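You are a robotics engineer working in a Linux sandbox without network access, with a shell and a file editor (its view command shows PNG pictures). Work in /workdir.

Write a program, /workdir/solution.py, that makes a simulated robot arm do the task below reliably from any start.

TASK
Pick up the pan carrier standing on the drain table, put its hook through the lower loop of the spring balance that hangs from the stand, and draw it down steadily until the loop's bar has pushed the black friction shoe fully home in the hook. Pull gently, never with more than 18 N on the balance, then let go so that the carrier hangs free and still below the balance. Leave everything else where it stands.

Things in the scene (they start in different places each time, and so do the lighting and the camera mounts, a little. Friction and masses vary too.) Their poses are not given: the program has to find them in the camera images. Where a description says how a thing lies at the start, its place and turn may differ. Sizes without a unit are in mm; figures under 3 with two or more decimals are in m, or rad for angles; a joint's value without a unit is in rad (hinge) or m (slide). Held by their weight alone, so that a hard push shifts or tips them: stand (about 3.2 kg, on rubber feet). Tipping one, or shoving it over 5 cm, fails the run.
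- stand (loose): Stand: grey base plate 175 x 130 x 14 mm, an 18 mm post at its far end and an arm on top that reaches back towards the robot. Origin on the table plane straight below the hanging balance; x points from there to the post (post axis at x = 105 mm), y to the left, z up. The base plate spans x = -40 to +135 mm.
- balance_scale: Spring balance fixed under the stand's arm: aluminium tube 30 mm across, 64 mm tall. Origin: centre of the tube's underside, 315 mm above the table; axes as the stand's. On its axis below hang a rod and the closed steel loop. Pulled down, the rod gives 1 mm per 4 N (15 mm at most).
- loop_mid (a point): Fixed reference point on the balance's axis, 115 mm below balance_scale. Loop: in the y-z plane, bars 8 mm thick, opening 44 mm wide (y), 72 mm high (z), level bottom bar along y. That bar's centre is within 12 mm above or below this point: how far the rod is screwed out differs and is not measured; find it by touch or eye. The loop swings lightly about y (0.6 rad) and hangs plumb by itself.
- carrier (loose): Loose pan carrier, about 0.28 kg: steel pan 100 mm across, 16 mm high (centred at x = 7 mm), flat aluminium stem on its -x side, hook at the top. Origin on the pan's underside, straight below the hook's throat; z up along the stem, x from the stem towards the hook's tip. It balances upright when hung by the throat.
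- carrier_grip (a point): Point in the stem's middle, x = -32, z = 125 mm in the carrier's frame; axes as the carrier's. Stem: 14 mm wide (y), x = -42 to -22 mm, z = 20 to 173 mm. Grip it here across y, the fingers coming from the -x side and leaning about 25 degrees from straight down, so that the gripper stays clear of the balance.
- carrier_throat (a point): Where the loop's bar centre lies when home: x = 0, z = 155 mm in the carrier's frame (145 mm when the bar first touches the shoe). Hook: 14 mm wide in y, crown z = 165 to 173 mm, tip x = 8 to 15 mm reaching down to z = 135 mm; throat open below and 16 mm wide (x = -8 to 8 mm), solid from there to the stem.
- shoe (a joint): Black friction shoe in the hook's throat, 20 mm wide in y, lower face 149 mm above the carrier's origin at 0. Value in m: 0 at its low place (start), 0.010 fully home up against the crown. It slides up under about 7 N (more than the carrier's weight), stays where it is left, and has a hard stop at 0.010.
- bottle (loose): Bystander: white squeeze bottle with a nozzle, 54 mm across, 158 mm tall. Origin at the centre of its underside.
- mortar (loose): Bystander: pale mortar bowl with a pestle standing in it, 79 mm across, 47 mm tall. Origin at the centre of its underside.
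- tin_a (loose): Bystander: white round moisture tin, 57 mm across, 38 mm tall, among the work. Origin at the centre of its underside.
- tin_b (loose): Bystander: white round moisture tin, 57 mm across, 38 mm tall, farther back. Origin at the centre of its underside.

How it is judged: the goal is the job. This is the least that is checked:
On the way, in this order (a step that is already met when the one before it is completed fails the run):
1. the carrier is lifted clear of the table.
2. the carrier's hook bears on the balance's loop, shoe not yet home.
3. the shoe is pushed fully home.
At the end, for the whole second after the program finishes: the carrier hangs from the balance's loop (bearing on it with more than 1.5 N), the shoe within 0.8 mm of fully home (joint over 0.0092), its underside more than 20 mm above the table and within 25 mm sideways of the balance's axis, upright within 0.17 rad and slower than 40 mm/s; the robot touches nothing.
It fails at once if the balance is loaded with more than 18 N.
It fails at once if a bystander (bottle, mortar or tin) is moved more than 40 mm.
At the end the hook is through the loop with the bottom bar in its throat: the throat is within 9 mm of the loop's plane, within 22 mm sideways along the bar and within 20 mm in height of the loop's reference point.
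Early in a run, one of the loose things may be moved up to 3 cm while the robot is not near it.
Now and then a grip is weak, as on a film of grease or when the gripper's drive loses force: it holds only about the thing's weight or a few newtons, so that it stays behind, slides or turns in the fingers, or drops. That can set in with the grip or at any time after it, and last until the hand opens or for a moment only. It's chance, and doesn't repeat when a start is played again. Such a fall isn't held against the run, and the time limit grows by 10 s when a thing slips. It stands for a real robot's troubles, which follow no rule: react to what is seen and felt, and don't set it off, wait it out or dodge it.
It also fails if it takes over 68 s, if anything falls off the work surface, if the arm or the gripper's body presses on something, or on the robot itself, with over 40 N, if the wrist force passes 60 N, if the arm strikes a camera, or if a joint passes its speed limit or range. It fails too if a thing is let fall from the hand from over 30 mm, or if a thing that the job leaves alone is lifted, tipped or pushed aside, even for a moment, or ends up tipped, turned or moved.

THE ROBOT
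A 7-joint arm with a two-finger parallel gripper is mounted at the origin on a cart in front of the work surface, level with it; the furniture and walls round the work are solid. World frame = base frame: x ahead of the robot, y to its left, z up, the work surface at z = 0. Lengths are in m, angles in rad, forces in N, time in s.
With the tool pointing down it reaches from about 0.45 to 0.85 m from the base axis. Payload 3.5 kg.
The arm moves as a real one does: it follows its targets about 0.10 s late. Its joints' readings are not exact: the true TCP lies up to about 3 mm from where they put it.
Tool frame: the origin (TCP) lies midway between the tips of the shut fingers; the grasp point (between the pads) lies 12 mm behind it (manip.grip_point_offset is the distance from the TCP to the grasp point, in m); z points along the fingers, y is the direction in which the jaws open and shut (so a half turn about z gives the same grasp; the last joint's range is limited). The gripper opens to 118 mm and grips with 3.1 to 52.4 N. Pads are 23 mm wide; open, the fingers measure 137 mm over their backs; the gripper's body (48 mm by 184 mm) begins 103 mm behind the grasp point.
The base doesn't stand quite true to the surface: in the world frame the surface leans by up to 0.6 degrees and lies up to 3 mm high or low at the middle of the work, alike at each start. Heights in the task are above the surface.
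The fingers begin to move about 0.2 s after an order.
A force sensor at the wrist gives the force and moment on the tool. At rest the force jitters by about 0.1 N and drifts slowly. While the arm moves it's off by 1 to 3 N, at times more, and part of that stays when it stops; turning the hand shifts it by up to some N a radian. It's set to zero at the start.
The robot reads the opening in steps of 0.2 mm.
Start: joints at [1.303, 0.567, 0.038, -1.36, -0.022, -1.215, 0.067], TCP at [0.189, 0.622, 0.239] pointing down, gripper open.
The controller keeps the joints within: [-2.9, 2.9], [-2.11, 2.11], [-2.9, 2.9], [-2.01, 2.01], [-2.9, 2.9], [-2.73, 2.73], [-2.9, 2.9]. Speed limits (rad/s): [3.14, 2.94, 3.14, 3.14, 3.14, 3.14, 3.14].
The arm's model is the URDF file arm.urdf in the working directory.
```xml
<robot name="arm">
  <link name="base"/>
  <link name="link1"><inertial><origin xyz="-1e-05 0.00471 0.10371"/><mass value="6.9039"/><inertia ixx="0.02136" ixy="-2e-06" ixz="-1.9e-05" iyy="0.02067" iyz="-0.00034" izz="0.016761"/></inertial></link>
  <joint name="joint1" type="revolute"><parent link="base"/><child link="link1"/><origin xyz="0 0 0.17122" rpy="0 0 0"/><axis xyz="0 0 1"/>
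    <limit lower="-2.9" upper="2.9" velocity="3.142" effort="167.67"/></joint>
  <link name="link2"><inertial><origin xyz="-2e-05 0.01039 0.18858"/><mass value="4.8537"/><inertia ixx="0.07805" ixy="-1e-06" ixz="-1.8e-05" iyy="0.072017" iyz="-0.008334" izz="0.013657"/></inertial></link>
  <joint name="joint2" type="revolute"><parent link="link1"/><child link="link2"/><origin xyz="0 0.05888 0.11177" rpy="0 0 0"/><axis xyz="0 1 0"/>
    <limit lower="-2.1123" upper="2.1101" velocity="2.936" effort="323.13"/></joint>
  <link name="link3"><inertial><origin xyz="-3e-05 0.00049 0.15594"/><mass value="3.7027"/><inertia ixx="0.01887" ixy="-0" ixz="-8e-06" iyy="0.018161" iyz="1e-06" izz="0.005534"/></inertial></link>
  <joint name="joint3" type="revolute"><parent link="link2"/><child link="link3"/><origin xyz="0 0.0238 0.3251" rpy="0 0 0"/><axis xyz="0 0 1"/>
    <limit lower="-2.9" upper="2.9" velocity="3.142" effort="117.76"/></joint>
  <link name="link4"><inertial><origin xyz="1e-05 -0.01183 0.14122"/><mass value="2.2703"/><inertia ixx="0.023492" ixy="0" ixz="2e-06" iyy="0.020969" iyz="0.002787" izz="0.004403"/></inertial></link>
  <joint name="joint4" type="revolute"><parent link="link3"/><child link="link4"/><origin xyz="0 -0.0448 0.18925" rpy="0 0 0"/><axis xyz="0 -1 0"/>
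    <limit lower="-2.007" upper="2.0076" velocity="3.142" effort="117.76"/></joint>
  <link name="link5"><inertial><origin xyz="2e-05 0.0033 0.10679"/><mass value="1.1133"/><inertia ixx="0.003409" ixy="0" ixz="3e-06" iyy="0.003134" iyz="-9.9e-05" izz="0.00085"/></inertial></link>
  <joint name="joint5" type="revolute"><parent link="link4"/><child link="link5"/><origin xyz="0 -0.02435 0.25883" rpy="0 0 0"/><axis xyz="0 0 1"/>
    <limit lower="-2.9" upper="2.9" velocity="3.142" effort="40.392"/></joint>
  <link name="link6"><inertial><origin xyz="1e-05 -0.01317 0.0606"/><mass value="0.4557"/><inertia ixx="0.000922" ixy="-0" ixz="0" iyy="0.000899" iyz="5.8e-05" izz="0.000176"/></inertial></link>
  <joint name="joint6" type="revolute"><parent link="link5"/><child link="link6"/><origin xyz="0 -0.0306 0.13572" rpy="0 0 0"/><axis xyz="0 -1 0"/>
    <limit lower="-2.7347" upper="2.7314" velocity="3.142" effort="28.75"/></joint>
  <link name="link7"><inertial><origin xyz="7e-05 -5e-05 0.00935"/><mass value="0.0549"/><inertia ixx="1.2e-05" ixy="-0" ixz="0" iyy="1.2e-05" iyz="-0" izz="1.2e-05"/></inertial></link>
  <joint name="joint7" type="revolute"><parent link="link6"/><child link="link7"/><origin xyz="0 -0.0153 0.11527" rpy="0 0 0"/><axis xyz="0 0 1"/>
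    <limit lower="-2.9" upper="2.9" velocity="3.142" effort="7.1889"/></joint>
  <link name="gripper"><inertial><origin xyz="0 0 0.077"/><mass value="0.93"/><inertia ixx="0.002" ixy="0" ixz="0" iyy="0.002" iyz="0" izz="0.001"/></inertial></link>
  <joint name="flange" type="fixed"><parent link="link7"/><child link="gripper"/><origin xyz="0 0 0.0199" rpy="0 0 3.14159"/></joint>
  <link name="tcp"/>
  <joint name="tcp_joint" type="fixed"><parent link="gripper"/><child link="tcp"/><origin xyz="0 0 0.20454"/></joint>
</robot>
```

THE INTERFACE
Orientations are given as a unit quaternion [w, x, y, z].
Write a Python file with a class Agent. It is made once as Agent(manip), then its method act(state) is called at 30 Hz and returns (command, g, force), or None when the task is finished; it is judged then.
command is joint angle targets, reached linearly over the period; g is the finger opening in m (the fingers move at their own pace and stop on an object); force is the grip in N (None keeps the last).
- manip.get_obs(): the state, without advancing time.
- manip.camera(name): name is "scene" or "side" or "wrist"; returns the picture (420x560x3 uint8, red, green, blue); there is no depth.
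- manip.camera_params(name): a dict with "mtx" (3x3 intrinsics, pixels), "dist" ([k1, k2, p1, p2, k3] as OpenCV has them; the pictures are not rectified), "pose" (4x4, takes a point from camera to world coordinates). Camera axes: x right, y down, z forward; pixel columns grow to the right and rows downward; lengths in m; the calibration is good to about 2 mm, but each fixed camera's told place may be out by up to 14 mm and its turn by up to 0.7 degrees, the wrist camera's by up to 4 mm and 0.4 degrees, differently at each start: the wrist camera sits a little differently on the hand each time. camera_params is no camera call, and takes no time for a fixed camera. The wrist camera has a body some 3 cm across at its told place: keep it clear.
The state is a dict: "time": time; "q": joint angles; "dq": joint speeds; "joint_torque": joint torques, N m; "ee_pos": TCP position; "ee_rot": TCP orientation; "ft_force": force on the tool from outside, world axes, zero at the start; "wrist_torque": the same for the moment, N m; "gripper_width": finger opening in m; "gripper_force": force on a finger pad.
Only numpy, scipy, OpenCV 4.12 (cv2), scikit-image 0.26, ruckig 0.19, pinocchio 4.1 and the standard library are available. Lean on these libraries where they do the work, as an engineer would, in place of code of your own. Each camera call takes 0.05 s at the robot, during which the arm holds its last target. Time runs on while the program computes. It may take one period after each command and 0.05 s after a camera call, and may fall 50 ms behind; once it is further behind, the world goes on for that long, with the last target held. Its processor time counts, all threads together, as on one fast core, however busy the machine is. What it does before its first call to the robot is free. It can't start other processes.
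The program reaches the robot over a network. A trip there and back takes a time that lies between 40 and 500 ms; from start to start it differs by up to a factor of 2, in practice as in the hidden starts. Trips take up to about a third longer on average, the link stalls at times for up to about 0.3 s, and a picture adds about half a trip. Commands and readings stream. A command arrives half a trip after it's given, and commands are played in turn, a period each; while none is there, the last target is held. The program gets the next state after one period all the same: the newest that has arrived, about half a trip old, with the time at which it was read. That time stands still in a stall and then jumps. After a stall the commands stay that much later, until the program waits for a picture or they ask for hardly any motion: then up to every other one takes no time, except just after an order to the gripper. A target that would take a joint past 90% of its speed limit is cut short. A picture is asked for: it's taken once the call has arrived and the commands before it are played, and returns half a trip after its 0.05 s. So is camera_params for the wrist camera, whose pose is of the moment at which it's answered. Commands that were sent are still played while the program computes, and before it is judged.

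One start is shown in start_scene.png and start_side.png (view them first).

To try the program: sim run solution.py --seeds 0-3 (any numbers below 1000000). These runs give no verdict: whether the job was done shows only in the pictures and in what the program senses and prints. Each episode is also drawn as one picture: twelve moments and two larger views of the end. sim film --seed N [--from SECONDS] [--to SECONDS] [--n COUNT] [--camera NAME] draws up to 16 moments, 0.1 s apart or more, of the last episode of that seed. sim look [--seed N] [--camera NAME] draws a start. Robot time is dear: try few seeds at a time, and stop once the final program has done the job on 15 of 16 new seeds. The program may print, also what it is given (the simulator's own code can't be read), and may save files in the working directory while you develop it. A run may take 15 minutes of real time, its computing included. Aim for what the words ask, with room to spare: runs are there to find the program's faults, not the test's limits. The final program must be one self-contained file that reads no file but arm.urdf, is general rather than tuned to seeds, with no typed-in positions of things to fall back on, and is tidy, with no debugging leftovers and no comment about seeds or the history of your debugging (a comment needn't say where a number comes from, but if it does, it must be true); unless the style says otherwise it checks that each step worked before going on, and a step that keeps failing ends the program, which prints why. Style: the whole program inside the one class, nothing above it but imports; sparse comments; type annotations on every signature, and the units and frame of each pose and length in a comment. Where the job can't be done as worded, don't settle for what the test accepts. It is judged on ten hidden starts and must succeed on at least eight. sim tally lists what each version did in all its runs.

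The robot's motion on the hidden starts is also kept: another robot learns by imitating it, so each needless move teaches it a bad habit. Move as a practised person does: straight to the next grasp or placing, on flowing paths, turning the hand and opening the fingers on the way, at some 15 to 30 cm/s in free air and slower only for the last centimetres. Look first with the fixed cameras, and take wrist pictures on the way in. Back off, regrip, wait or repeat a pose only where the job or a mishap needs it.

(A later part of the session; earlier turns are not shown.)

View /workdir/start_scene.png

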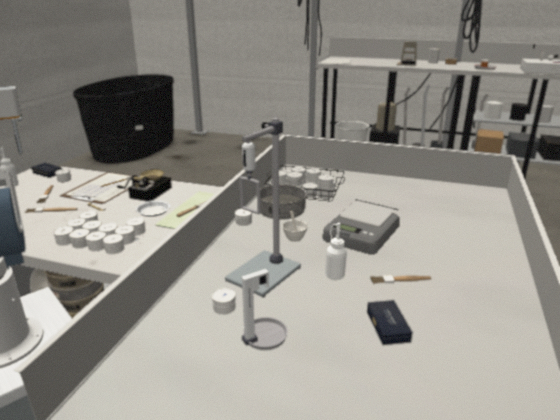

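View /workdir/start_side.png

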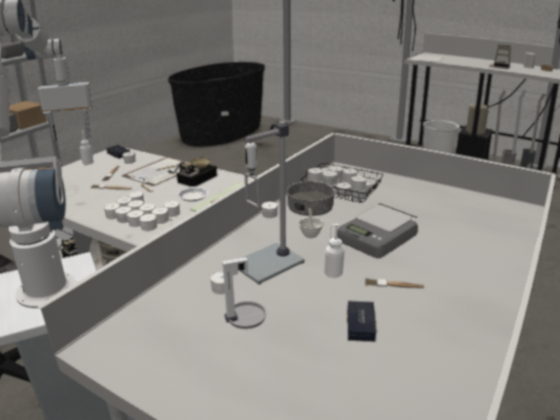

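```bash
cd /workdir; cat > solution.py <<'E'
from collections.abc import Callable, Generator, Sequence
from itertools import product
from typing import Any

import cv2
import numpy as np
import pinocchio as pin
import ruckig
from scipy.interpolate import BSpline
from scipy.ndimage import maximum_filter


class Agent:
    """Hangs the pan carrier on the spring balance and draws its shoe home.

    Lengths are in m, angles in rad and forces in N, except the shape tables (mm).
    A pose is a 4x4 matrix from a thing's own frame to the world, unless stated otherwise.
    The wrist camera is kept on the robot's side of the hand, away from the balance.
    """

    Step = Generator[None, None, Any]  # yields once per control period

    DT = 1 / 30
    TRIES = 4
    JOINT_LIMITS = np.array([2.88, 2.09, 2.88, 2.0, 2.88, 2.71, 2.88])
    SWIVEL = -1.45  # joint 3 at the stand: with the elbow out, the hand reaches nearer the base
    LEANS = np.radians([25, 22, 19, 16, 13, 10])

    # Carrier frame, m.
    GRIP_POINT = np.array([-0.032, 0.0, 0.125])
    THROAT_Z = 0.155
    TIP_Z = 0.135
    STEM_WIDTH = 0.014
    # Stand frame, m.
    LOOP_MID_Z = 0.200

    OPENING = 0.060
    GRIP_FORCE = 48.0
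    WEIGHT = 2.75
    SPRING = 4000.0  # N/m
    HOME_LOAD = 12.0
    LOAD_CEILING = 14.0

    # Shapes in mm, each in its own frame; details that the task omits are read off pictures.
    # box: two corners. rod: two ends, radius. ring: centre, radius, the side it is seen from.
    STAND = (
        ("box", (-40, -65, 3), (135, 65, 14)),
        ("ring", (105, 0, 14), 18, "outside"),
        ("rod", (105, 0, 45), (105, 0, 380), 9),
        ("rod", (0, 0, 397), (90, 0, 397), 6),
        ("rod", (0, 0, 315), (0, 0, 379), 15),
    )
    LOOP = (  # origin at the bottom bar's centre, axes as the stand's
        ("rod", (0, -22, 0), (0, 22, 0), 4),
        ("rod", (0, -26, 5), (0, -26, 75), 4),
        ("rod", (0, 26, 5), (0, 26, 75), 4),
    )
    CARRIER = (
        ("box", (-42, -7, 20), (-22, 7, 173)),
        ("box", (-22, -7, 135), (-8, 7, 173)),
        ("box", (-8, -7, 165), (8, 7, 173)),
        ("box", (8, -7, 135), (15, 7, 173)),
        ("box", (-8, -10, 149), (8, 10, 164)),
        ("box", (-47, -12, 4), (-17, 12, 20)),
        ("ring", (7, 0, 16), 47, "above"),
        ("ring", (7, 0, 4), 47, "inside"),
        ("ring", (7, 0, 0), 50, "outside"),
    )
    DARK_SPOTS = np.array([(0, 0, 0.156), (-0.032, 0, 0.012)])  # shoe and foot; carrier frame, m
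    # Boxes that hide what lies behind them, mm: a held carrier (its frame), and the finger
    # on the +y side (tool frame, y counted from its pad).
    CARRIER_BULK = (((-47, -52, 0), (59, 52, 17)), ((-49, -13, 0), (16, 13, 174)))
    FINGER_BULK = (((-13, -1, -115), (14, 12, 1)), ((-26, -1, -125), (26, 48, -100)))

    def __init__(self, manip: Any) -> None:
        self.manip = manip
        self.arm = pin.buildModelFromUrdf("arm.urdf")
        self.arm_data = self.arm.createData()
        self.tcp_frame = self.arm.getFrameId("tcp")
        self.stand_far, self.stand_near = (self._model(self.STAND, s) for s in (20, 5))
        self.carrier_far, self.carrier_near = (self._model(self.CARRIER, s) for s in (10, 4))
        self.loop_model = self._model(self.LOOP, 3)

        self.state: dict = {}
        self.q = np.zeros(7)  # joint targets
        self.opening = self.OPENING
        self.lean, self.swivel = self.LEANS[0], self.SWIVEL  # posture for the next grasp
        self.camera_mount = np.eye(4)  # wrist camera in the tool frame
        self.lens: dict = {}
        self.stand = np.eye(4)
        self.bar: np.ndarray | None = None  # pose of the unloaded loop, once seen from nearby
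        self.in_hand = np.eye(4)  # carrier in the tool frame
        self.script = self._job()

    def act(self, state: dict) -> tuple[np.ndarray, float, float] | None:
        self.state = state
        try:
            next(self.script)
        except StopIteration:
            return None
        except RuntimeError as reason:
            print(f"Stopped: {reason}")
            return None
        return self.q, self.opening, self.GRIP_FORCE

    # ---- The job ----

    def _job(self) -> Step:
        self.q, self.opening = self.state["q"].copy(), self.state["gripper_width"]
        self.lens = self.manip.camera_params("wrist")
        self.camera_mount = np.linalg.inv(self._fk(self.q)) @ self.lens["pose"]
        views = self._fixed_views()
        self.stand = self._survey(views, self.stand_far, self.stand_near)
        carrier = self._survey(views, self.carrier_far, self.carrier_near)
        carrier = yield from self._approach(carrier, self._round_the_stand())

        for _ in range(self.TRIES):
            hooked, home = self._hangs(carrier), False
            if (yield from self._grasp(carrier)):
                hooked = hooked or (yield from self._hook_on(carrier))
                home = hooked and (yield from self._draw_down())
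            carrier = yield from self._let_go()
            if home and self._hangs(carrier):
                yield from self._await_rest(carrier)
                print("Done: the carrier hangs from the loop with its shoe home.")
                return
        raise RuntimeError(f"the carrier was not hung and drawn home in {self.TRIES} tries")

    def _approach(self, carrier: np.ndarray, vias: list[np.ndarray]) -> Step:
        """Comes to 10 cm short of the grasp and returns the carrier's pose as seen from there."""
        self._choose_posture(carrier)
        grasp = self._grasp_pose(carrier, self.lean)
        self.opening = self.OPENING
        if vias:
            vias = [*vias, grasp @ self._pose(z=-0.28)]
        yield from self._glide([*vias, grasp @ self._pose(z=-0.10)], 0.30, self.swivel)
        view = yield from self._wrist_view()
        seen = self._find_standing(view, carrier, 0.06, 0.6)
        if seen is None:
            raise RuntimeError("the wrist camera does not find the carrier standing upright")
        return seen

    def _grasp(self, carrier: np.ndarray) -> Step:
        """Grips the stem; returns whether the fingers hold it firmly."""
        if not self._hangs(carrier):
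            self._choose_posture(carrier)
        grasp = self._grasp_pose(carrier, self.lean)
        yield from self._glide([grasp @ self._pose(z=-0.06), grasp], 0.18, self.swivel)
        self.in_hand = np.linalg.inv(grasp) @ carrier
        self.opening = 0.0
        firm = yield from self._wait(self._firm, 1.8)
        if not firm:
            print("No firm grip on the stem.")
        return firm

    def _hook_on(self, carrier: np.ndarray) -> Step:
        """Lifts the carrier and threads its hook; returns whether the throat is over the bar."""
        side = np.sign((np.linalg.inv(self.stand) @ carrier)[1, 3])
        path = self._carry_path(carrier, side)
        for _ in range(3):
            if not (yield from self._carry(path, 0.22)):
                break
            view = yield from self._wrist_view()
            if not self._measure_held(view):
                break
            if self._measure_loop(view):
                # Hook mid-way up the opening, then down until its tip is just over the bar.
                through, over = 0.021 - self.TIP_Z, 0.008 - self.TIP_Z
                path = [self.bar @ self._pose(x=x, z=z) for x, z in
                        ((-0.055, through), (-0.018, through), (0, through), (0, over))]
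                if (yield from self._carry(path, 0.12)):
                    return True
                return False
            path = [self._viewpoint(self.lean, side)]
        else:
            raise RuntimeError("the wrist camera does not find the balance's loop")
        print("The carrier slipped in the fingers.")
        if self._holding():
            yield from self._put_back(carrier)
        return False

    def _put_back(self, place: np.ndarray) -> Step:
        """Lowers a carrier that has shifted in the fingers onto the place it was taken from."""
        hand = self._fk(self.q)
        goal = self._grasp_pose(place, self.lean)
        held = goal @ self.in_hand
        pan = held @ [0.007, 0, 0, 1]
        lowest = pan[2] - 0.05 * np.hypot(*held[2, :2])
        goal[:3, 3] += np.r_[place[:2, 3] - held[:2, 3], place[2, 3] + 0.002 - lowest]
        above = goal.copy()
        above[2, 3] = max(hand[2, 3], goal[2, 3] + 0.06)
        yield from self._glide([above, goal], 0.15, self.swivel, self._holding)

    def _draw_down(self) -> Step:
        """Pulls until the shoe is at its stop; returns whether it got there."""
        start = self._fk(self.q)
        yield from self._wait(lambda: np.linalg.norm(self.state["ee_pos"] - start[:3, 3]) < 7e-4, 1.5)
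        forces = []
        for _ in range(4):
            forces.append(self.state["ft_force"][2])
            yield
        down = -self.bar[:3, 2]
        # How far the hand has to sink for the bar to lie in the throat at the full load.
        throat = start @ self.in_hand @ [0, 0, self.THROAT_Z, 1]
        stroke = (self.bar[:3, 3] - throat[:3]) @ down + self.HOME_LOAD / self.SPRING
        zero = np.mean(forces) - (self.WEIGHT if stroke < 0.020 else 0.0)

        sent = speed = sunk = load = 0.0
        deadline = self.state["time"] + 14.0
        while load < self.HOME_LOAD and sunk < stroke + 0.009 and self._holding():
            if self.state["time"] > deadline:
                raise RuntimeError("the pull makes no progress")
            # However stale the reading, the spring cannot pass the ceiling within this room.
            room = max(sunk + (self.LOAD_CEILING - load) / self.SPRING - sent, 0.0)
            speed += 0.25 * (min(room / 0.12, 0.012) - speed)
            sent += min(speed * self.DT, room)
            self._follow(self._pose(*(down * sent)) @ start, self.q[2])
            yield
            forces.append(self.state["ft_force"][2])
            load = np.mean(forces[-2:]) - zero
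            sunk = (self.state["ee_pos"] - start[:3, 3]) @ down

        home = load >= self.HOME_LOAD and sunk > stroke - 0.006
        if not home:
            print(f"Shoe not home: {load:.1f} N after {1e3 * sunk:.0f} of {1e3 * stroke:.0f} mm.")
        # Leave just the carrier's weight on the spring, so that it does not jump when let go.
        eased = sunk - max(load - self.WEIGHT, 0.0) / self.SPRING
        yield from self._glide([self._pose(*(down * eased)) @ start], 0.008)
        return home

    def _let_go(self) -> Step:
        """Opens the hand, withdraws, and returns the carrier's pose as seen afterwards."""
        hand = self._fk(self.q)
        expected = hand @ self.in_hand
        self.opening = self.OPENING
        if not (yield from self._wait(lambda: self.state["gripper_width"] > 0.03, 2.0)):
            raise RuntimeError("the fingers do not open")
        yield from self._glide([hand @ self._pose(z=-0.08)], 0.18)
        view = yield from self._wrist_view()
        if self.bar is not None and (seen := self._find_hanging(view)) is not None:
            return seen
        expected = self._pose(*expected[:2, 3], yaw=self._yaw(expected))
        seen = self._find_standing(view, expected, 0.11, 0.8)
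        if seen is None:
            seen = self._survey(self._fixed_views(), self.carrier_far, self.carrier_near)
        elif np.linalg.norm(seen[:3, 3] - (hand @ self.in_hand)[:3, 3]) < 0.02:
            return seen
        return (yield from self._approach(seen, []))

    def _await_rest(self, carrier: np.ndarray) -> Step:
        """Watches the hanging carrier until its pan has all but stopped swinging."""
        track = [carrier[:2, 3]]
        for _ in range(20):
            carrier = self._find_hanging((yield from self._wrist_view(2)))
            if carrier is None:
                raise RuntimeError("the carrier no longer hangs from the loop")
            track.append(carrier[:2, 3])
            if len(track) >= 3 and np.linalg.norm(np.ptp(track[-3:], axis=0)) < 0.004:
                return
        raise RuntimeError("the carrier keeps swinging")

    def _holding(self) -> bool:
        return abs(self.state["gripper_width"] - self.STEM_WIDTH) < 0.004

    def _firm(self) -> bool:
        return self._holding() and self.state["gripper_force"] > 0.6 * self.GRIP_FORCE

    def _hangs(self, carrier: np.ndarray) -> bool:
        if self.bar is None:
            return False
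        throat = np.linalg.inv(self.bar) @ carrier @ [0, 0, self.THROAT_Z, 1]
        return bool(np.all(np.abs(throat[:3] - [0, 0, 0.004]) < [0.008, 0.020, 0.011]))

    # ---- Planning ----

    def _grasp_pose(self, carrier: np.ndarray, lean: float) -> np.ndarray:
        """Tool pose that holds the stem of a carrier at the given pose."""
        tool = self._pose(*self.GRIP_POINT, pitch=np.pi - lean)
        return carrier @ tool @ self._pose(z=self.manip.grip_point_offset)

    def _viewpoint(self, lean: float, side: float) -> np.ndarray:
        """Carrier pose beside the loop from which the wrist camera sees the bar past the fingers."""
        back = 0.04
        eye = (self._grasp_pose(self._pose(x=-back), lean) @ self.camera_mount)[:3, 3]
        height = self.LOOP_MID_Z - eye[0] / np.tan(lean + 0.52) - eye[2]
        return self.stand @ self._pose(-back, 0.10 * side, max(height, 0.09))

    def _round_the_stand(self) -> list[np.ndarray]:
        """Way point, high on the robot's side of the stand, for the hand's first move."""
        radius = np.clip(np.hypot(*self.stand[:2, 3]) - 0.20, 0.31, 0.45)
        bearing = np.arctan2(self.stand[1, 3], self.stand[0, 3]) + 0.3
        return [self._pose(radius * np.cos(bearing), radius * np.sin(bearing), 0.42)]

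    def _carry_path(self, carrier: np.ndarray, side: float) -> list[np.ndarray]:
        """Carrier way points: straight up, then round the front of the balance to the viewpoint."""
        goal = self._viewpoint(self.lean, side)
        x, y, z = (np.linalg.inv(self.stand) @ carrier)[:3, 3]
        height = (np.linalg.inv(self.stand) @ goal)[2, 3]
        if abs(y) < 0.06 and x > -0.04:  # under the loop: back out before rising
            corners = [(x, y, z + 0.01), (-0.06, y, z + 0.01), (-0.06, y, height)]
        else:
            corners = [(x, y, 0.5 * height), (x, y, height)]
            if x > -0.02:
                corners.append((-0.05, side * min(abs(y), 0.17), height))
        return [self.stand @ self._pose(*corner) for corner in corners] + [goal]

    def _choose_posture(self, carrier: np.ndarray) -> None:
        """Picks the largest lean, and an elbow swivel, that leave room at the grasp and the loop."""
        side = np.sign((np.linalg.inv(self.stand) @ carrier)[1, 3])
        options = []
        for lean in self.LEANS:
            at_loop = (self.stand @ self._pose(z=0.03), self.stand @ self._pose(x=-0.04, z=0.08),
                       self._viewpoint(lean, side))
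            # The stand may yet turn out nearer than it seems, hence the wider margin there.
            reach = min(self._joint_margin(self._solve(self._grasp_pose(pose, lean), self.SWIVEL))
                        for pose in at_loop) / 0.09
            grasp = self._grasp_pose(carrier, lean)
            for swivel in (-1.4, -1.2, -1.0, -0.8):
                qs = [self._solve(grasp @ self._pose(z=z), swivel) for z in (0.0, -0.10)]
                room = min(reach, 1.0, *(self._joint_margin(q) / 0.04 for q in qs))
                if room > 0:
                    room = min(room, *(self._clearance(q) / 0.06 for q in qs))
                options.append((room + 0.1 * lean - 0.01 * swivel, lean, swivel))
        _, self.lean, self.swivel = max(options)

    def _joint_margin(self, q: np.ndarray | None) -> float:
        return -1.0 if q is None else float(np.min(self.JOINT_LIMITS - np.abs(q)))

    def _clearance(self, q: np.ndarray) -> float:
        """Gap in m between the stand and the forearm or hand, both taken as strings of balls."""
        hand = self._fk(q)
        joints = np.array([self.arm_data.oMi[i].translation for i in (4, 5, 6, 7)])
        forearm = np.linspace(joints[:-1], joints[1:], 6).reshape(-1, 3)
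        body = np.array([(0, y, z, 1) for y in np.linspace(-0.07, 0.07, 5) for z in (-0.14, -0.18)]
                        + [(0, y, -0.03, 1) for y in (-0.02, 0.02)] + [(*self.camera_mount[:3, 3], 1)])
        outline = np.array([(0, 0, 0.2, 1), (0, 0, 0.4, 1), (0.105, 0, 0.41, 1), (0.105, 0, 0, 1)])
        stand = np.linspace(outline[:-1], outline[1:], 12).reshape(-1, 4) @ self.stand[:3].T
        return min(np.linalg.norm(balls[:, None] - stand, axis=2).min() - radius - 0.015
                   for balls, radius in ((forearm, 0.06), (body @ hand[:3].T, 0.033)))

    # ---- Motion ----

    @staticmethod
    def _pose(x: float = 0, y: float = 0, z: float = 0, pitch: float = 0, yaw: float = 0) -> np.ndarray:
        pose = np.eye(4)
        pose[:3, :3] = pin.rpy.rpyToMatrix(0.0, float(pitch), float(yaw))
        pose[:3, 3] = x, y, z
        return pose

    @staticmethod
    def _yaw(pose: np.ndarray) -> float:
        return float(np.arctan2(pose[1, 0], pose[0, 0]))

    def _fk(self, q: np.ndarray) -> np.ndarray:
        pin.framesForwardKinematics(self.arm, self.arm_data, q)
        return self.arm_data.oMf[self.tcp_frame].homogeneous

    def _solve(self, tool: np.ndarray, swivel: float, q: np.ndarray | None = None) -> np.ndarray | None:
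        """Joint angles for a tool pose with joint 3 at `swivel`, starting from `q` if given."""
        if q is None:
            bearing = np.arctan2(tool[1, 3], tool[0, 3])
            q = [bearing - 0.55 * swivel, 0.6 - 0.3 * swivel, 0, -1.8, -swivel, -1.0, np.pi + swivel]
        q = np.array(q)
        q[2] = swivel
        free = [0, 1, 3, 4, 5, 6]
        for _ in range(25):
            now = self._fk(q)
            error = np.r_[tool[:3, 3] - now[:3, 3], pin.log3(tool[:3, :3] @ now[:3, :3].T)]
            if np.abs(error).max() < 1e-5:
                return q
            jac = pin.computeFrameJacobian(
                self.arm, self.arm_data, q, self.tcp_frame, pin.LOCAL_WORLD_ALIGNED)[:, free]
            step = np.linalg.solve(jac.T @ jac + 1e-6 * np.eye(6), jac.T @ error)
            q[free] += step * min(1.0, 0.4 / np.abs(step).max())
        return None

    def _follow(self, tool: np.ndarray, swivel: float) -> None:
        q = self._solve(tool, swivel, self.q)
        if self._joint_margin(q) < 0 or np.abs(q - self.q).max() > 2.5 * self.DT:
            raise RuntimeError(f"the arm cannot follow its path at {tool[:3, 3].round(3)}")
        self.q = q

    def _glide(self, path: Sequence[np.ndarray], speed: float, swivel: float | None = None,
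               proceed: Callable[[], bool] = lambda: True) -> Step:
        """Moves the tool to the last pose of `path`, rounding the positions of those before it.

        `speed` is in m/s. Brakes and returns False as soon as `proceed` fails.
        """
        start, goal = self._fk(self.q), path[-1]
        corners = np.array([pose[:3, 3] for pose in (start, *path)])
        degree = min(2, len(path))
        knots = np.r_[[0] * degree, np.linspace(0, 1, len(corners) - degree + 1), [1] * degree]
        curve = BSpline(knots, corners, degree)(np.linspace(0, 1, 400))
        arc = np.r_[0, np.cumsum(np.linalg.norm(np.diff(curve, axis=0), axis=1))]
        if arc[-1] < 1e-4:
            return True

        # Headings are counted from the arm's bearing, so the turn stays within joint 7's range.
        bearings = np.arctan2(corners[[0, -1], 1], corners[[0, -1], 0])
        yaws = np.array([self._yaw(start), self._yaw(goal)])
        headings = bearings + (yaws - bearings + 1.5 * np.pi) % (2 * np.pi)
        turn = np.array([0, 0, headings[1] - headings[0]])
        tilt = pin.log3(pin.exp3(-turn) @ goal[:3, :3] @ start[:3, :3].T)
        swivels = self.q[2], self.q[2] if swivel is None else swivel

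        # Progress runs from 0 to 1; a large turn on a short path counts as extra length.
        length = max(arc[-1], 0.15 * abs(turn[2]), 0.2 * np.linalg.norm(tilt), 0.15 * np.ptp(swivels))
        timer, plan, now = ruckig.Ruckig(1, self.DT), ruckig.InputParameter(1), ruckig.OutputParameter(1)
        plan.current_position, plan.target_position = [0.0], [1.0]
        plan.max_velocity = [speed / length]
        plan.max_acceleration = [2.0 * max(speed, 0.1) / length]
        plan.max_jerk = [8.0 * max(speed, 0.1) / length]
        going, status = True, ruckig.Result.Working
        while status == ruckig.Result.Working:
            if going and not proceed():
                going, plan.control_interface = False, ruckig.ControlInterface.Velocity
            status = timer.update(plan, now)
            now.pass_to_input(plan)
            u = min(now.new_position[0], 1.0)
            tool = self._pose(*(np.interp(u * arc[-1], arc, axis) for axis in curve.T))
            tool[:3, :3] = pin.exp3(turn * u) @ pin.exp3(tilt * u) @ start[:3, :3]
            self._follow(tool, np.interp(u, (0, 1), swivels))
            yield
        return going

    def _carry(self, path: Sequence[np.ndarray], speed: float) -> Step:
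        """As _glide, for poses of the held carrier; stops if it leaves the fingers."""
        to_tool = np.linalg.inv(self.in_hand)
        return (yield from self._glide([pose @ to_tool for pose in path], speed, self.SWIVEL, self._holding))

    def _wait(self, done: Callable[[], bool], seconds: float) -> Step:
        for _ in range(round(seconds / self.DT)):
            if done():
                return True
            yield
        return False

    # ---- Finding things ----

    def _fixed_views(self) -> list[dict]:
        views = []
        for name in ("scene", "side"):
            lens = self.manip.camera_params(name)
            views.append(self._view(self.manip.camera(name), lens, lens["pose"], 1))
        return views

    def _wrist_view(self, settle: int = 5) -> Step:
        """Takes a wrist picture after `settle` periods at rest."""
        for _ in range(settle):
            yield
        image = self.manip.camera("wrist")
        self.state = self.manip.get_obs()
        hand = self._fk(self.state["q"])
        view = self._view(image, self.lens, hand @ self.camera_mount, 3)
        finger = np.array(self.FINGER_BULK) / 1000 + [0, self.state["gripper_width"] / 2, 0]
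        view["hand"] = hand
        view["blockers"] = [(hand, np.concatenate([finger, finger * [1, -1, 1]]))]
        return view

    def _survey(self, views: list[dict], coarse: dict, fine: dict) -> np.ndarray:
        """Searches the arm's reach for a thing that stands on the table, facing roughly outward."""
        grid = np.stack(np.meshgrid(np.arange(0.1, 0.9, 0.01), np.arange(-0.8, 0.8, 0.01), [0.0]), -1)[:, :, 0]
        radius, bearing = np.linalg.norm(grid, axis=2), np.arctan2(grid[..., 1], grid[..., 0])
        allowed = (radius > 0.42) & (radius < 0.85)
        if coarse is self.carrier_far and self.bar is None:
            allowed &= np.linalg.norm(grid - (self.stand @ [0.05, 0, 0, 1])[:3], axis=2) > 0.10
        yaws = np.arange(-2.0, 2.01, 0.2)
        scores = np.zeros((len(views), len(yaws), *radius.shape), np.float32)
        for (i, view), (j, yaw) in product(enumerate(views), enumerate(yaws)):
            cells = allowed & (np.abs(yaw - bearing) < 1.0)
            centre = grid[cells].mean(0)
            pose, shifts = self._pose(*centre, yaw=yaw), grid[cells] - centre
            scores[i, j][cells] = self._match(view, coarse, pose, shifts)
            if coarse is self.carrier_far:
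                scores[i, j][cells] += 0.4 * self._lookup(view, pose, self.DARK_SPOTS, np.full(2, 8), shifts)

        # The cameras' told poses disagree by some centimetres, so each gets a fit of its own.
        total = (maximum_filter(scores, (1, 3, 7, 7)) + 0.2 * scores).sum(0)
        peak = np.unravel_index(total.argmax(), total.shape)
        window = tuple(slice(max(at - half, 0), at + half + 1) for at, half in zip(peak, (1, 3, 3)))
        fits = []
        for view, score in zip(views, scores):
            j, row, column = np.unravel_index(score[window].argmax(), score[window].shape)
            guess = self._pose(*grid[window[1:]][row, column], yaw=yaws[window[0]][j])
            fits.append(self._fit(view, fine, guess, (0.03, 0.03, 0.01, 0.01, 0.01, 0.3), (4, 3, 2, 2)))
        if max(quality for _, quality in fits) < 0.35:
            name = "carrier" if coarse is self.carrier_far else "stand"
            raise RuntimeError(f"the fixed cameras do not find the {name} standing upright")
        x, y, yaw = np.mean([(*pose[:2, 3], self._yaw(pose)) for pose, _ in fits], axis=0)
        return self._pose(x, y, yaw=yaw)

    def _find_standing(self, view: dict, guess: np.ndarray, span: float, turn: float) -> np.ndarray | None:
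        """Pose of a carrier on the table within `span` (m) and `turn` (rad) of the guess."""
        poses = [guess @ self._pose(yaw=yaw) for yaw in np.arange(-turn, turn + 0.01, 0.1)]
        pose = self._best(view, self.carrier_far, poses, self._shifts(guess, span, span, 0, 0.004))
        pose, quality = self._fit(view, self.carrier_near, pose, (0.02, 0.02, 0.006, 0.01, 0.01, 0.2))
        return pose if quality > 0.45 else None

    def _find_hanging(self, view: dict) -> np.ndarray | None:
        """Pose of the carrier if it hangs from the loop."""
        poses = [self.bar @ self._pose(z=0.004, pitch=pitch, yaw=yaw) @ self._pose(z=-self.THROAT_Z)
                 for pitch, yaw in product((-0.06, 0, 0.06), (-0.2, -0.1, 0, 0.1, 0.2))]
        pose = self._best(view, self.carrier_far, poses, self._shifts(self.bar, 0.009, 0.012, 0.006, 0.003))
        pose, quality = self._fit(view, self.carrier_near, pose, (0.01, 0.01, 0.01, 0.05, 0.05, 0.1))
        return pose if quality > 0.45 and self._hangs(pose) else None

    def _measure_held(self, view: dict) -> bool:
        """Updates the carrier's pose in the hand; returns whether it still sits as it was gripped."""
        gripped, pivot = view["hand"] @ self.in_hand, self._pose(*self.GRIP_POINT)
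        poses = [gripped @ pivot @ self._pose(pitch=pitch) @ np.linalg.inv(pivot)
                 for pitch in np.arange(-0.12, 0.5, 0.04)]
        shifts = self._shifts(gripped, 0.012, 0.003, 0.03, 0.003) - 0.024 * gripped[:3, 2]
        pose = self._best(view, self.carrier_far, poses, shifts)
        pose, quality = self._fit(view, self.carrier_near, pose, (0.01, 0.005, 0.01, 0.02, 0.05, 0.02))
        if quality < 0.4:
            return False
        self.in_hand = np.linalg.inv(view["hand"]) @ pose
        slip = np.linalg.inv(gripped @ pivot) @ pose @ pivot
        return self._holding() and np.linalg.norm(slip[:3, 3]) < 0.008 and abs(slip[0, 2]) < 0.06

    def _measure_loop(self, view: dict) -> bool:
        """Updates the stand's pose and the bar's; returns whether the bar was seen well."""
        view["blockers"].append((view["hand"] @ self.in_hand, np.array(self.CARRIER_BULK) / 1000))
        poses = [self.stand @ self._pose(yaw=yaw) for yaw in np.arange(-0.3, 0.31, 0.05)]
        stand = self._best(view, self.stand_near, poses, self._shifts(self.stand, 0.056, 0.056, 0, 0.004))
        stand, quality = self._fit(view, self.stand_near, stand, (0.02, 0.02, 0.006, 0.008, 0.008, 0.1))
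        if quality < 0.45:
            return False
        self.stand = stand
        middle = stand @ self._pose(z=self.LOOP_MID_Z)
        bar = self._best(view, self.loop_model, [middle], self._shifts(middle, 0, 0.003, 0.015, 0.001))
        bar, quality = self._fit(view, self.loop_model, bar, (0.001, 0.003, 0.01, 0.003, 0.003, 0.003), (5, 3, 2))
        _, directions = self._outline(view, self.loop_model, bar)
        if quality < 0.35 or np.count_nonzero(directions[:, 1]) < 10:
            return False
        self.bar = bar
        return True

    # ---- Edge models ----

    @staticmethod
    def _model(parts: tuple, step: float) -> dict:
        """Edge points every `step` mm of a shape table, in the shape's frame and in m.

        Each has a direction, the normals of the two faces it borders, and a radius if on a rod.
        """
        rows, boxes, axes = [], [], np.eye(3)

        def line(a: np.ndarray, b: np.ndarray, normals: Sequence, radius: float, owner: int) -> None:
            length = np.linalg.norm(b - a)
            count = max(1, round(length / step))
            rows.extend((a + (b - a) * (i + 0.5) / count, (b - a) / length, normals, radius, owner)
                        for i in range(count))

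        for kind, first, second, *rest in parts:
            first, second = np.array(first, float), np.array(second, float)
            if kind == "box":
                middle, half = (first + second) / 2, (second - first) / 2
                for k, s, t in product(range(3), (-1, 1), (-1, 1)):
                    normals = s * axes[k - 1], t * axes[k - 2]
                    centre = middle + half * sum(normals)
                    line(centre - half * axes[k], centre + half * axes[k], normals, 0, len(boxes))
                boxes.append((first - 0.1, second + 0.1))
            elif kind == "rod":
                for radius in (-rest[0], rest[0]):
                    line(first, second, np.zeros((2, 3)), radius, -1)
            else:
                for angle in np.arange(0, 2 * np.pi, step / second):
                    out = np.array([np.cos(angle), np.sin(angle), 0])
                    normal = {"outside": out, "inside": -out, "above": axes[2]}[rest[0]]
                    rows.append((first + second * out, np.cross(axes[2], out), (normal, normal), 0, -1))
        points, directions, normals, radii, owners = map(np.array, zip(*rows))
        return {"points": points / 1000, "directions": directions, "normals": normals, "radii": radii / 1000,
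                "boxes": np.reshape(boxes, (-1, 2, 3)) / 1000, "own": owners[:, None] == np.arange(len(boxes))}

    @staticmethod
    def _view(image: np.ndarray, lens: dict, pose: np.ndarray, slack: int) -> dict:
        """Gradients of a picture, and cue maps that forgive `slack` pixels of offset.

        Cues 0-7 are edges by the direction of their normal; cue 8 is small dark spots.
        """
        image = cv2.undistort(np.log(image.astype(np.float32) + 20) - 5, lens["mtx"], lens["dist"])
        image = cv2.GaussianBlur(image, (0, 0), 0.8)
        gx, gy = (cv2.Sobel(image, cv2.CV_32F, dx, 1 - dx, scale=1 / 8) for dx in (1, 0))
        grey, xx, yy, xy = (cv2.GaussianBlur(cv2.transform(layer, np.ones((1, 3))), (0, 0), 1)
                            for layer in (image, gx * gx, gy * gy, gx * gy))
        power = xx + yy + 0.0006
        maps = [np.maximum(((xx - yy) * np.cos(a) + xy * (2 * np.sin(a))) / power, 0) ** 2
                for a in np.arange(8, dtype=np.float32) * (np.pi / 4)]
        maps.append(np.clip(cv2.morphologyEx(grey, cv2.MORPH_BLACKHAT, np.ones((11, 11))) / 1.5, 0, 1))
        disc = cv2.getStructuringElement(cv2.MORPH_ELLIPSE, (2 * slack + 1,) * 2)
        cues = np.array([cv2.blur(cv2.dilate(cue, disc), (slack + 2,) * 2) for cue in maps])
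        return {"gx": gx, "gy": gy, "cues": np.pad(cues, ((0, 0), (1, 1), (1, 1))), "eye": pose[:, 3],
                "projection": lens["mtx"] @ np.linalg.inv(pose)[:3], "blockers": []}

    @staticmethod
    def _hidden(eye: np.ndarray, points: np.ndarray, boxes: np.ndarray) -> np.ndarray:
        """For each point and each axis-aligned box, whether the box cuts the line of sight."""
        cuts = (boxes - eye)[None] / (points - eye + 1e-12)[:, None, None]
        enter, leave = cuts.min(2).max(2), cuts.max(2).min(2)
        return (enter < leave) & (enter < 1) & (leave > 0)

    def _outline(self, view: dict, model: dict, pose: np.ndarray) -> tuple[np.ndarray, np.ndarray]:
        """The model's edge points that the camera can see, and their directions, in its own frame."""
        eye = (np.linalg.inv(pose) @ view["eye"])[:3]
        sight = eye - model["points"]
        across = np.cross(model["directions"], sight)
        points = model["points"] + across * (model["radii"] / np.linalg.norm(across, axis=1))[:, None]
        seen = (np.einsum("nij,nj->ni", model["normals"], sight) >= 0).any(1)
        seen &= ~(self._hidden(eye, points, model["boxes"]) & ~model["own"]).any(1)
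        for frame, boxes in view["blockers"]:
            local = np.linalg.inv(frame) @ pose
            seen &= ~self._hidden(local[:3] @ [*eye, 1], points @ local[:3, :3].T + local[:3, 3], boxes).any(1)
        pixels, _ = self._project(view, pose, points, model["directions"])
        seen &= ((pixels > 6) & (pixels < np.array(view["gx"].shape[1::-1]) - 6)).all(1)
        return points[seen], model["directions"][seen]

    @staticmethod
    def _project(view: dict, pose: np.ndarray, points: np.ndarray,
                 directions: np.ndarray) -> tuple[np.ndarray, np.ndarray]:
        """Pixels of edge points, and the edges' unit normals in the picture."""
        matrix = view["projection"] @ pose
        rays, along = points @ matrix[:, :3].T + matrix[:, 3], directions @ matrix[:, :3].T
        pixels = rays[:, :2] / np.maximum(rays[:, 2:], 1e-3)
        tangents = along[:, :2] - pixels * along[:, 2:]
        return pixels, tangents[:, ::-1] * [-1, 1] / (np.linalg.norm(tangents, axis=1)[:, None] + 1e-12)

    @staticmethod
    def _lookup(view: dict, pose: np.ndarray, points: np.ndarray, cue: np.ndarray,
                shifts: np.ndarray) -> np.ndarray:
        """Mean cue under the points, for each world shift (m) of the pose."""
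        matrix = view["projection"] @ pose
        rays = (points @ matrix[:, :3].T + matrix[:, 3]).T.astype(np.float32)
        moves = (view["projection"][:, :3] @ shifts.T).astype(np.float32)
        u, v, depth = rays[:, :, None] + moves[:, None]
        _, rows, columns = view["cues"].shape
        u = np.clip(u / depth + 1.5, 0, columns - 1).astype(np.int32)
        v = np.clip(v / depth + 1.5, 0, rows - 1).astype(np.int32)
        return view["cues"].take(u + columns * (v + rows * cue.astype(np.int32)[:, None])).mean(0)

    def _match(self, view: dict, model: dict, pose: np.ndarray, shifts: np.ndarray) -> np.ndarray:
        """How well the model's edges lie on the picture's, for each world shift (m) of the pose."""
        points, directions = self._outline(view, model, pose)
        if len(points) < 10:
            return np.zeros(len(shifts))
        _, normals = self._project(view, pose, points, directions)
        cue = np.round(np.arctan2(normals[:, 1], normals[:, 0]) * 8 / np.pi) % 8
        return self._lookup(view, pose, points, cue, shifts)

    @staticmethod
    def _shifts(frame: np.ndarray, x: float, y: float, z: float, step: float) -> np.ndarray:
        """World shifts on a grid with the given half-widths (m) along the frame's axes."""
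        ticks = [np.arange(-round(half / step), round(half / step) + 1) * step for half in (x, y, z)]
        return np.stack(np.meshgrid(*ticks), -1).reshape(-1, 3) @ frame[:3, :3].T

    def _best(self, view: dict, model: dict, poses: list[np.ndarray], shifts: np.ndarray) -> np.ndarray:
        scores = np.array([self._match(view, model, pose, shifts) for pose in poses])
        i, j = np.unravel_index(scores.argmax(), scores.shape)
        return self._pose(*shifts[j]) @ poses[i]

    def _fit(self, view: dict, model: dict, guess: np.ndarray, spread: Sequence[float],
             reaches: Sequence[int] = (8, 6, 4, 3, 2, 2)) -> tuple[np.ndarray, float]:
        """Pulls the model onto the picture's edges, looking `reaches` pixels far in each round.

        `spread` is the guess's uncertainty along and about its own axes (m, rad).
        Returns the pose and the share of the model's edge points that the picture supports.
        """
        prior = np.diag(1 / np.square(spread))
        pose, offset, quality = guess, np.zeros(6), 0.0
        for reach in reaches:
            points, directions = self._outline(view, model, pose)
            if len(points) < 10:
                return pose, 0.0
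            pixels, normals = self._project(view, pose, points, directions)
            steps = np.arange(-reach - 1, reach + 1.1, 0.5)
            probes = (pixels[:, None] + steps[:, None] * normals[:, None]).astype(np.float32)
            slope = np.linalg.norm(sum(
                cv2.remap(view[name], probes, None, cv2.INTER_LINEAR) * normals[:, None, i, None]
                for i, name in enumerate(("gx", "gy"))), axis=2)
            left, mid, right = slope[:, :-2], slope[:, 1:-1], slope[:, 2:]
            merit = (mid > left) * (mid >= right) * mid ** 2 / (mid ** 2 + 0.02 ** 2)
            best = np.arange(len(points)), (merit * np.exp(-(steps[1:-1] / reach) ** 2)).argmax(1)
            vertex = 0.25 * (left - right)[best] / np.minimum((left - 2 * mid + right)[best], -1e-9)
            weights = merit[best]
            errors = np.where(weights > 0, steps[1:-1][best[1]] + vertex, 0)
            quality = float(np.mean(weights * (np.abs(errors) < 1.3)))

            nudged = (self._project(view, pose @ pin.exp6(1e-5 * d).homogeneous, points, directions)[0]
                      for d in np.eye(6))
            jac = np.stack([((moved - pixels) * normals).sum(1) / 1e-5 for moved in nudged], axis=1)
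            change = np.zeros(6)
            for _ in range(4):
                robust = 0.25 * weights / (1 + ((errors - jac @ change) / max(0.7, reach / 3)) ** 2)
                change = np.linalg.solve(jac.T @ (jac * robust[:, None]) + prior,
                                         jac.T @ (robust * errors) - prior @ offset)
            offset += change
            pose = guess @ pin.exp6(offset).homogeneous
        return pose, quality
E
cat > dev/off.py <<'E'
import sys,pickle,glob,time; sys.path.insert(0,'.')
import numpy as np,cv2,pinocchio as pin
from solution import Agent
np.set_printoptions(precision=4,suppress=True,linewidth=200)
class M:
    grip_point_offset=.0115
    def camera(s,n): return s.im[n]
    def camera_params(s,n): return s.par[n]
    def get_obs(s): return s.st
def run(g):
    try:
        while True: next(g)
    except StopIteration as e: return e.value
class Dbg(Agent):
    fits=[]
    def _view(s,im,lens,pose,slack):
        v=Agent._view(im,lens,pose,slack); v['img']=cv2.undistort(im,lens['mtx'],lens['dist']); return v
    def _fit(s,v,m,g,*a):
        p,q=Agent._fit(s,v,m,g,*a); s.fits.append((v,s._project(v,p,*s._outline(v,m,p))[0],p,q)); return p,q
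def draw(fits,f=2):
    im=cv2.convertScaleAbs(cv2.resize(fits[0][0]['img'],None,fx=f,fy=f,interpolation=cv2.INTER_CUBIC),alpha=1.2)[...,::-1].copy()
    for v,uv,p,q in fits:
        for u in uv: cv2.circle(im,tuple(np.round((u+.5)*f-.5).astype(int).tolist()),1,(0,0,255),-1)
    return im
def desc(p): return '%s rpy %s'%((p[:3,3]*1000).round(1),pin.rpy.matrixToRpy(p[:3,:3].copy()).round(3))
MOUNT=np.array([[-3.53639958e-04,-9.73373623e-01,-2.29224050e-01,7.00942206e-02],[9.99999816e-01,-4.57218620e-04,3.98756814e-04,1.02341543e-02],[-4.92944869e-04,-2.29223867e-01,9.73373606e-01,-1.83483597e-01],[0,0,0,1]])
E
cat > dev/t2.py <<'E'
import sys; sys.path.insert(0,'dev')
from off import *
m=M(); A=Dbg(m); A.camera_mount=MOUNT
for f in sorted(glob.glob('data/p_*.pkl')):
    d=pickle.load(open(f,'rb')); m.im=d; m.par={n:d[n+'_p'] for n in('scene','side')}; A.fits=[]; t=time.process_time()
    vs=A._fixed_views(); A.stand=A._survey(vs,A.stand_far,A.stand_near); C=A._survey(vs,A.carrier_far,A.carrier_near); t1=time.process_time(); A._choose_posture(C)
    print(desc(A.stand),desc(C),[round(x[3],2) for x in A.fits],[round(A._yaw(x[2]),2) for x in A.fits[2:]],'%.2f %.2f'%(t1-t,time.process_time()-t1),np.degrees(A.lean).round(),A.swivel)
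rows=[]
for f in sorted(glob.glob('data/e_*.pkl')):
    P=pickle.load(open(f,'rb'))['pics']; A.stand=P[4]['S']; A.fits=[]
    def wv(p): m.im={'wrist':p['im']}; m.st=p['st']; A.lens=p['p']; return run(A._wrist_view())
    t=time.process_time()
    C=A._find_standing(wv(P[2]),P[4]['C']@A._pose(.01,.02,yaw=.2),.06,.6); a=draw(A.fits); print('C',desc(A.fits[-1][2]),A.fits[-1][3],time.process_time()-t)
    A.in_hand=np.linalg.inv(A._fk(P[5]['st']['q']))@C; g=A.in_hand
    A.fits=[]; t=time.process_time(); v=wv(P[6]); print(A._measure_held(v),desc(np.linalg.inv(g)@A.in_hand), A._measure_loop(v),time.process_time()-t)
    for x in A.fits: print('  ',desc(x[2]),x[3])
    print(desc(np.linalg.inv(A.stand)@A.fits[-1][2]))
    rows.append(np.hstack([a[:,300:900],draw(A.fits)]))
cv2.imwrite('pics/a.png',np.vstack(rows))
E
OMP_NUM_THREADS=1 python dev/t2.py
```

View /workdir/pics/a.png

```text
[630.7 -52.6   0. ] rpy [ 0.    -0.     0.221] [ 471.1 -322.5    0. ] rpy [ 0.    0.   -0.57] [0.84, 0.87, 0.75, 0.7] [-0.58, -0.56] 0.35 0.01 25.0 -1.4
[621.6 -93.    0. ] rpy [ 0.     0.    -0.203] [ 542.7 -442.3    0. ] rpy [ 0.     0.    -0.752] [0.88, 0.8, 0.82, 0.76] [-0.79, -0.71] 0.32 0.01 25.0 -1.4
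[ 501.  -178.4    0. ] rpy [ 0.    -0.     0.077] [ 459.2 -500.4    0. ] rpy [ 0.     0.    -0.636] [0.87, 0.84, 0.74, 0.68] [-0.73, -0.54] 0.32 0.01 16.0 -1.2
[ 630.5 -154.5    0. ] rpy [ 0.     0.    -0.181] [ 513.7 -328.2    0. ] rpy [ 0.     0.    -0.641] [0.85, 0.79, 0.78, 0.81] [-0.69, -0.59] 0.30 0.01 25.0 -1.4
[ 679.8 -131.     0. ] rpy [ 0.     0.    -0.075] [ 401.5 -356.8    0. ] rpy [ 0.    0.   -1.08] [0.93, 0.87, 0.63, 0.73] [-1.04, -1.12] 0.31 0.01 19.0 -1.4
[ 628.1 -192.6    0. ] rpy [ 0.     0.    -0.372] [ 562.2 -336.7    0. ] rpy [ 0.    0.   -0.52] [0.81, 0.73, 0.76, 0.76] [-0.57, -0.47] 0.31 0.01 25.0 -1.4
[ 507.9 -108.4    0. ] rpy [ 0.     0.    -0.036] [ 570.1 -305.8    0. ] rpy [ 0.     0.    -0.809] [0.85, 0.73, 0.81, 0.77] [-0.8, -0.82] 0.31 0.01 10.0 -1.2
[ 464.2 -165.9    0. ] rpy [ 0.     0.    -0.387] [ 450.2 -411.4    0. ] rpy [ 0.     0.    -0.501] [0.82, 0.8, 0.77, 0.78] [-0.55, -0.45] 0.31 0.01 10.0 -1.2
[ 536.  -111.3    0. ] rpy [ 0.     0.    -0.073] [ 607.4 -290.7    0. ] rpy [ 0.     0.    -0.697] [0.83, 0.82, 0.81, 0.83] [-0.71, -0.68] 0.32 0.01 10.0 -1.2
[582. -66.   0.] rpy [ 0.    -0.     0.321] [ 666.9 -202.8    0. ] rpy [ 0.    -0.     0.162] [0.84, 0.77, 0.79, 0.68] [0.26, 0.06] 0.31 0.01 25.0 -1.2
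[564.  -74.1   0. ] rpy [ 0.     0.    -0.263] [ 499.9 -267.8    0. ] rpy [ 0.     0.    -0.243] [0.82, 0.84, 0.75, 0.75] [-0.23, -0.25] 0.31 0.01 19.0 -1.4
[ 659.4 -119.8    0. ] rpy [ 0.     0.    -0.206] [ 519. -213.    0.] rpy [ 0.     0.    -0.846] [0.83, 0.83, 0.71, 0.75] [-0.86, -0.84] 0.32 0.01 10.0 -1.4
C [ 550.7 -435.8    2.6] rpy [-0.005 -0.003 -0.77 ] 0.7321808267842873 0.08431683800000034
False [ 11.   -0.3 -12.7] rpy [-0.006 -0.098 -0.007] True 0.10154346699999994
   [ 575.2 -157.1   98.3] rpy [-0.012 -0.102 -0.213] 0.6286602777794317
   [ 622.  -102.4   -2. ] rpy [-0.003 -0.001 -0.197] 0.8198427038016921
   [622.5 -98.8 199.6] rpy [-0.003 -0.001 -0.197] 0.9282023569854393
[ -0.    3.  201.6] rpy [ 0.  0. -0.]
C [ 457.9 -427.    -8.3] rpy [-0.003 -0.005 -0.448] 0.7158051678336214 0.08455399400000019
True [-0.7 -1.4  3.1] rpy [-0.005 -0.046 -0.003] False 0.10477082800000037
   [ 390.6 -228.7  124.1] rpy [-0.008 -0.05  -0.391] 0.6142612960872924
   [ 495.4 -165.3   -0.4] rpy [ 0.    -0.001 -0.391] 0.971133160964247
   [ 494.  -168.1  184.6] rpy [ 0.    -0.001 -0.391] 0.0
[  0.  -3. 185.] rpy [0. 0. 0.]
```

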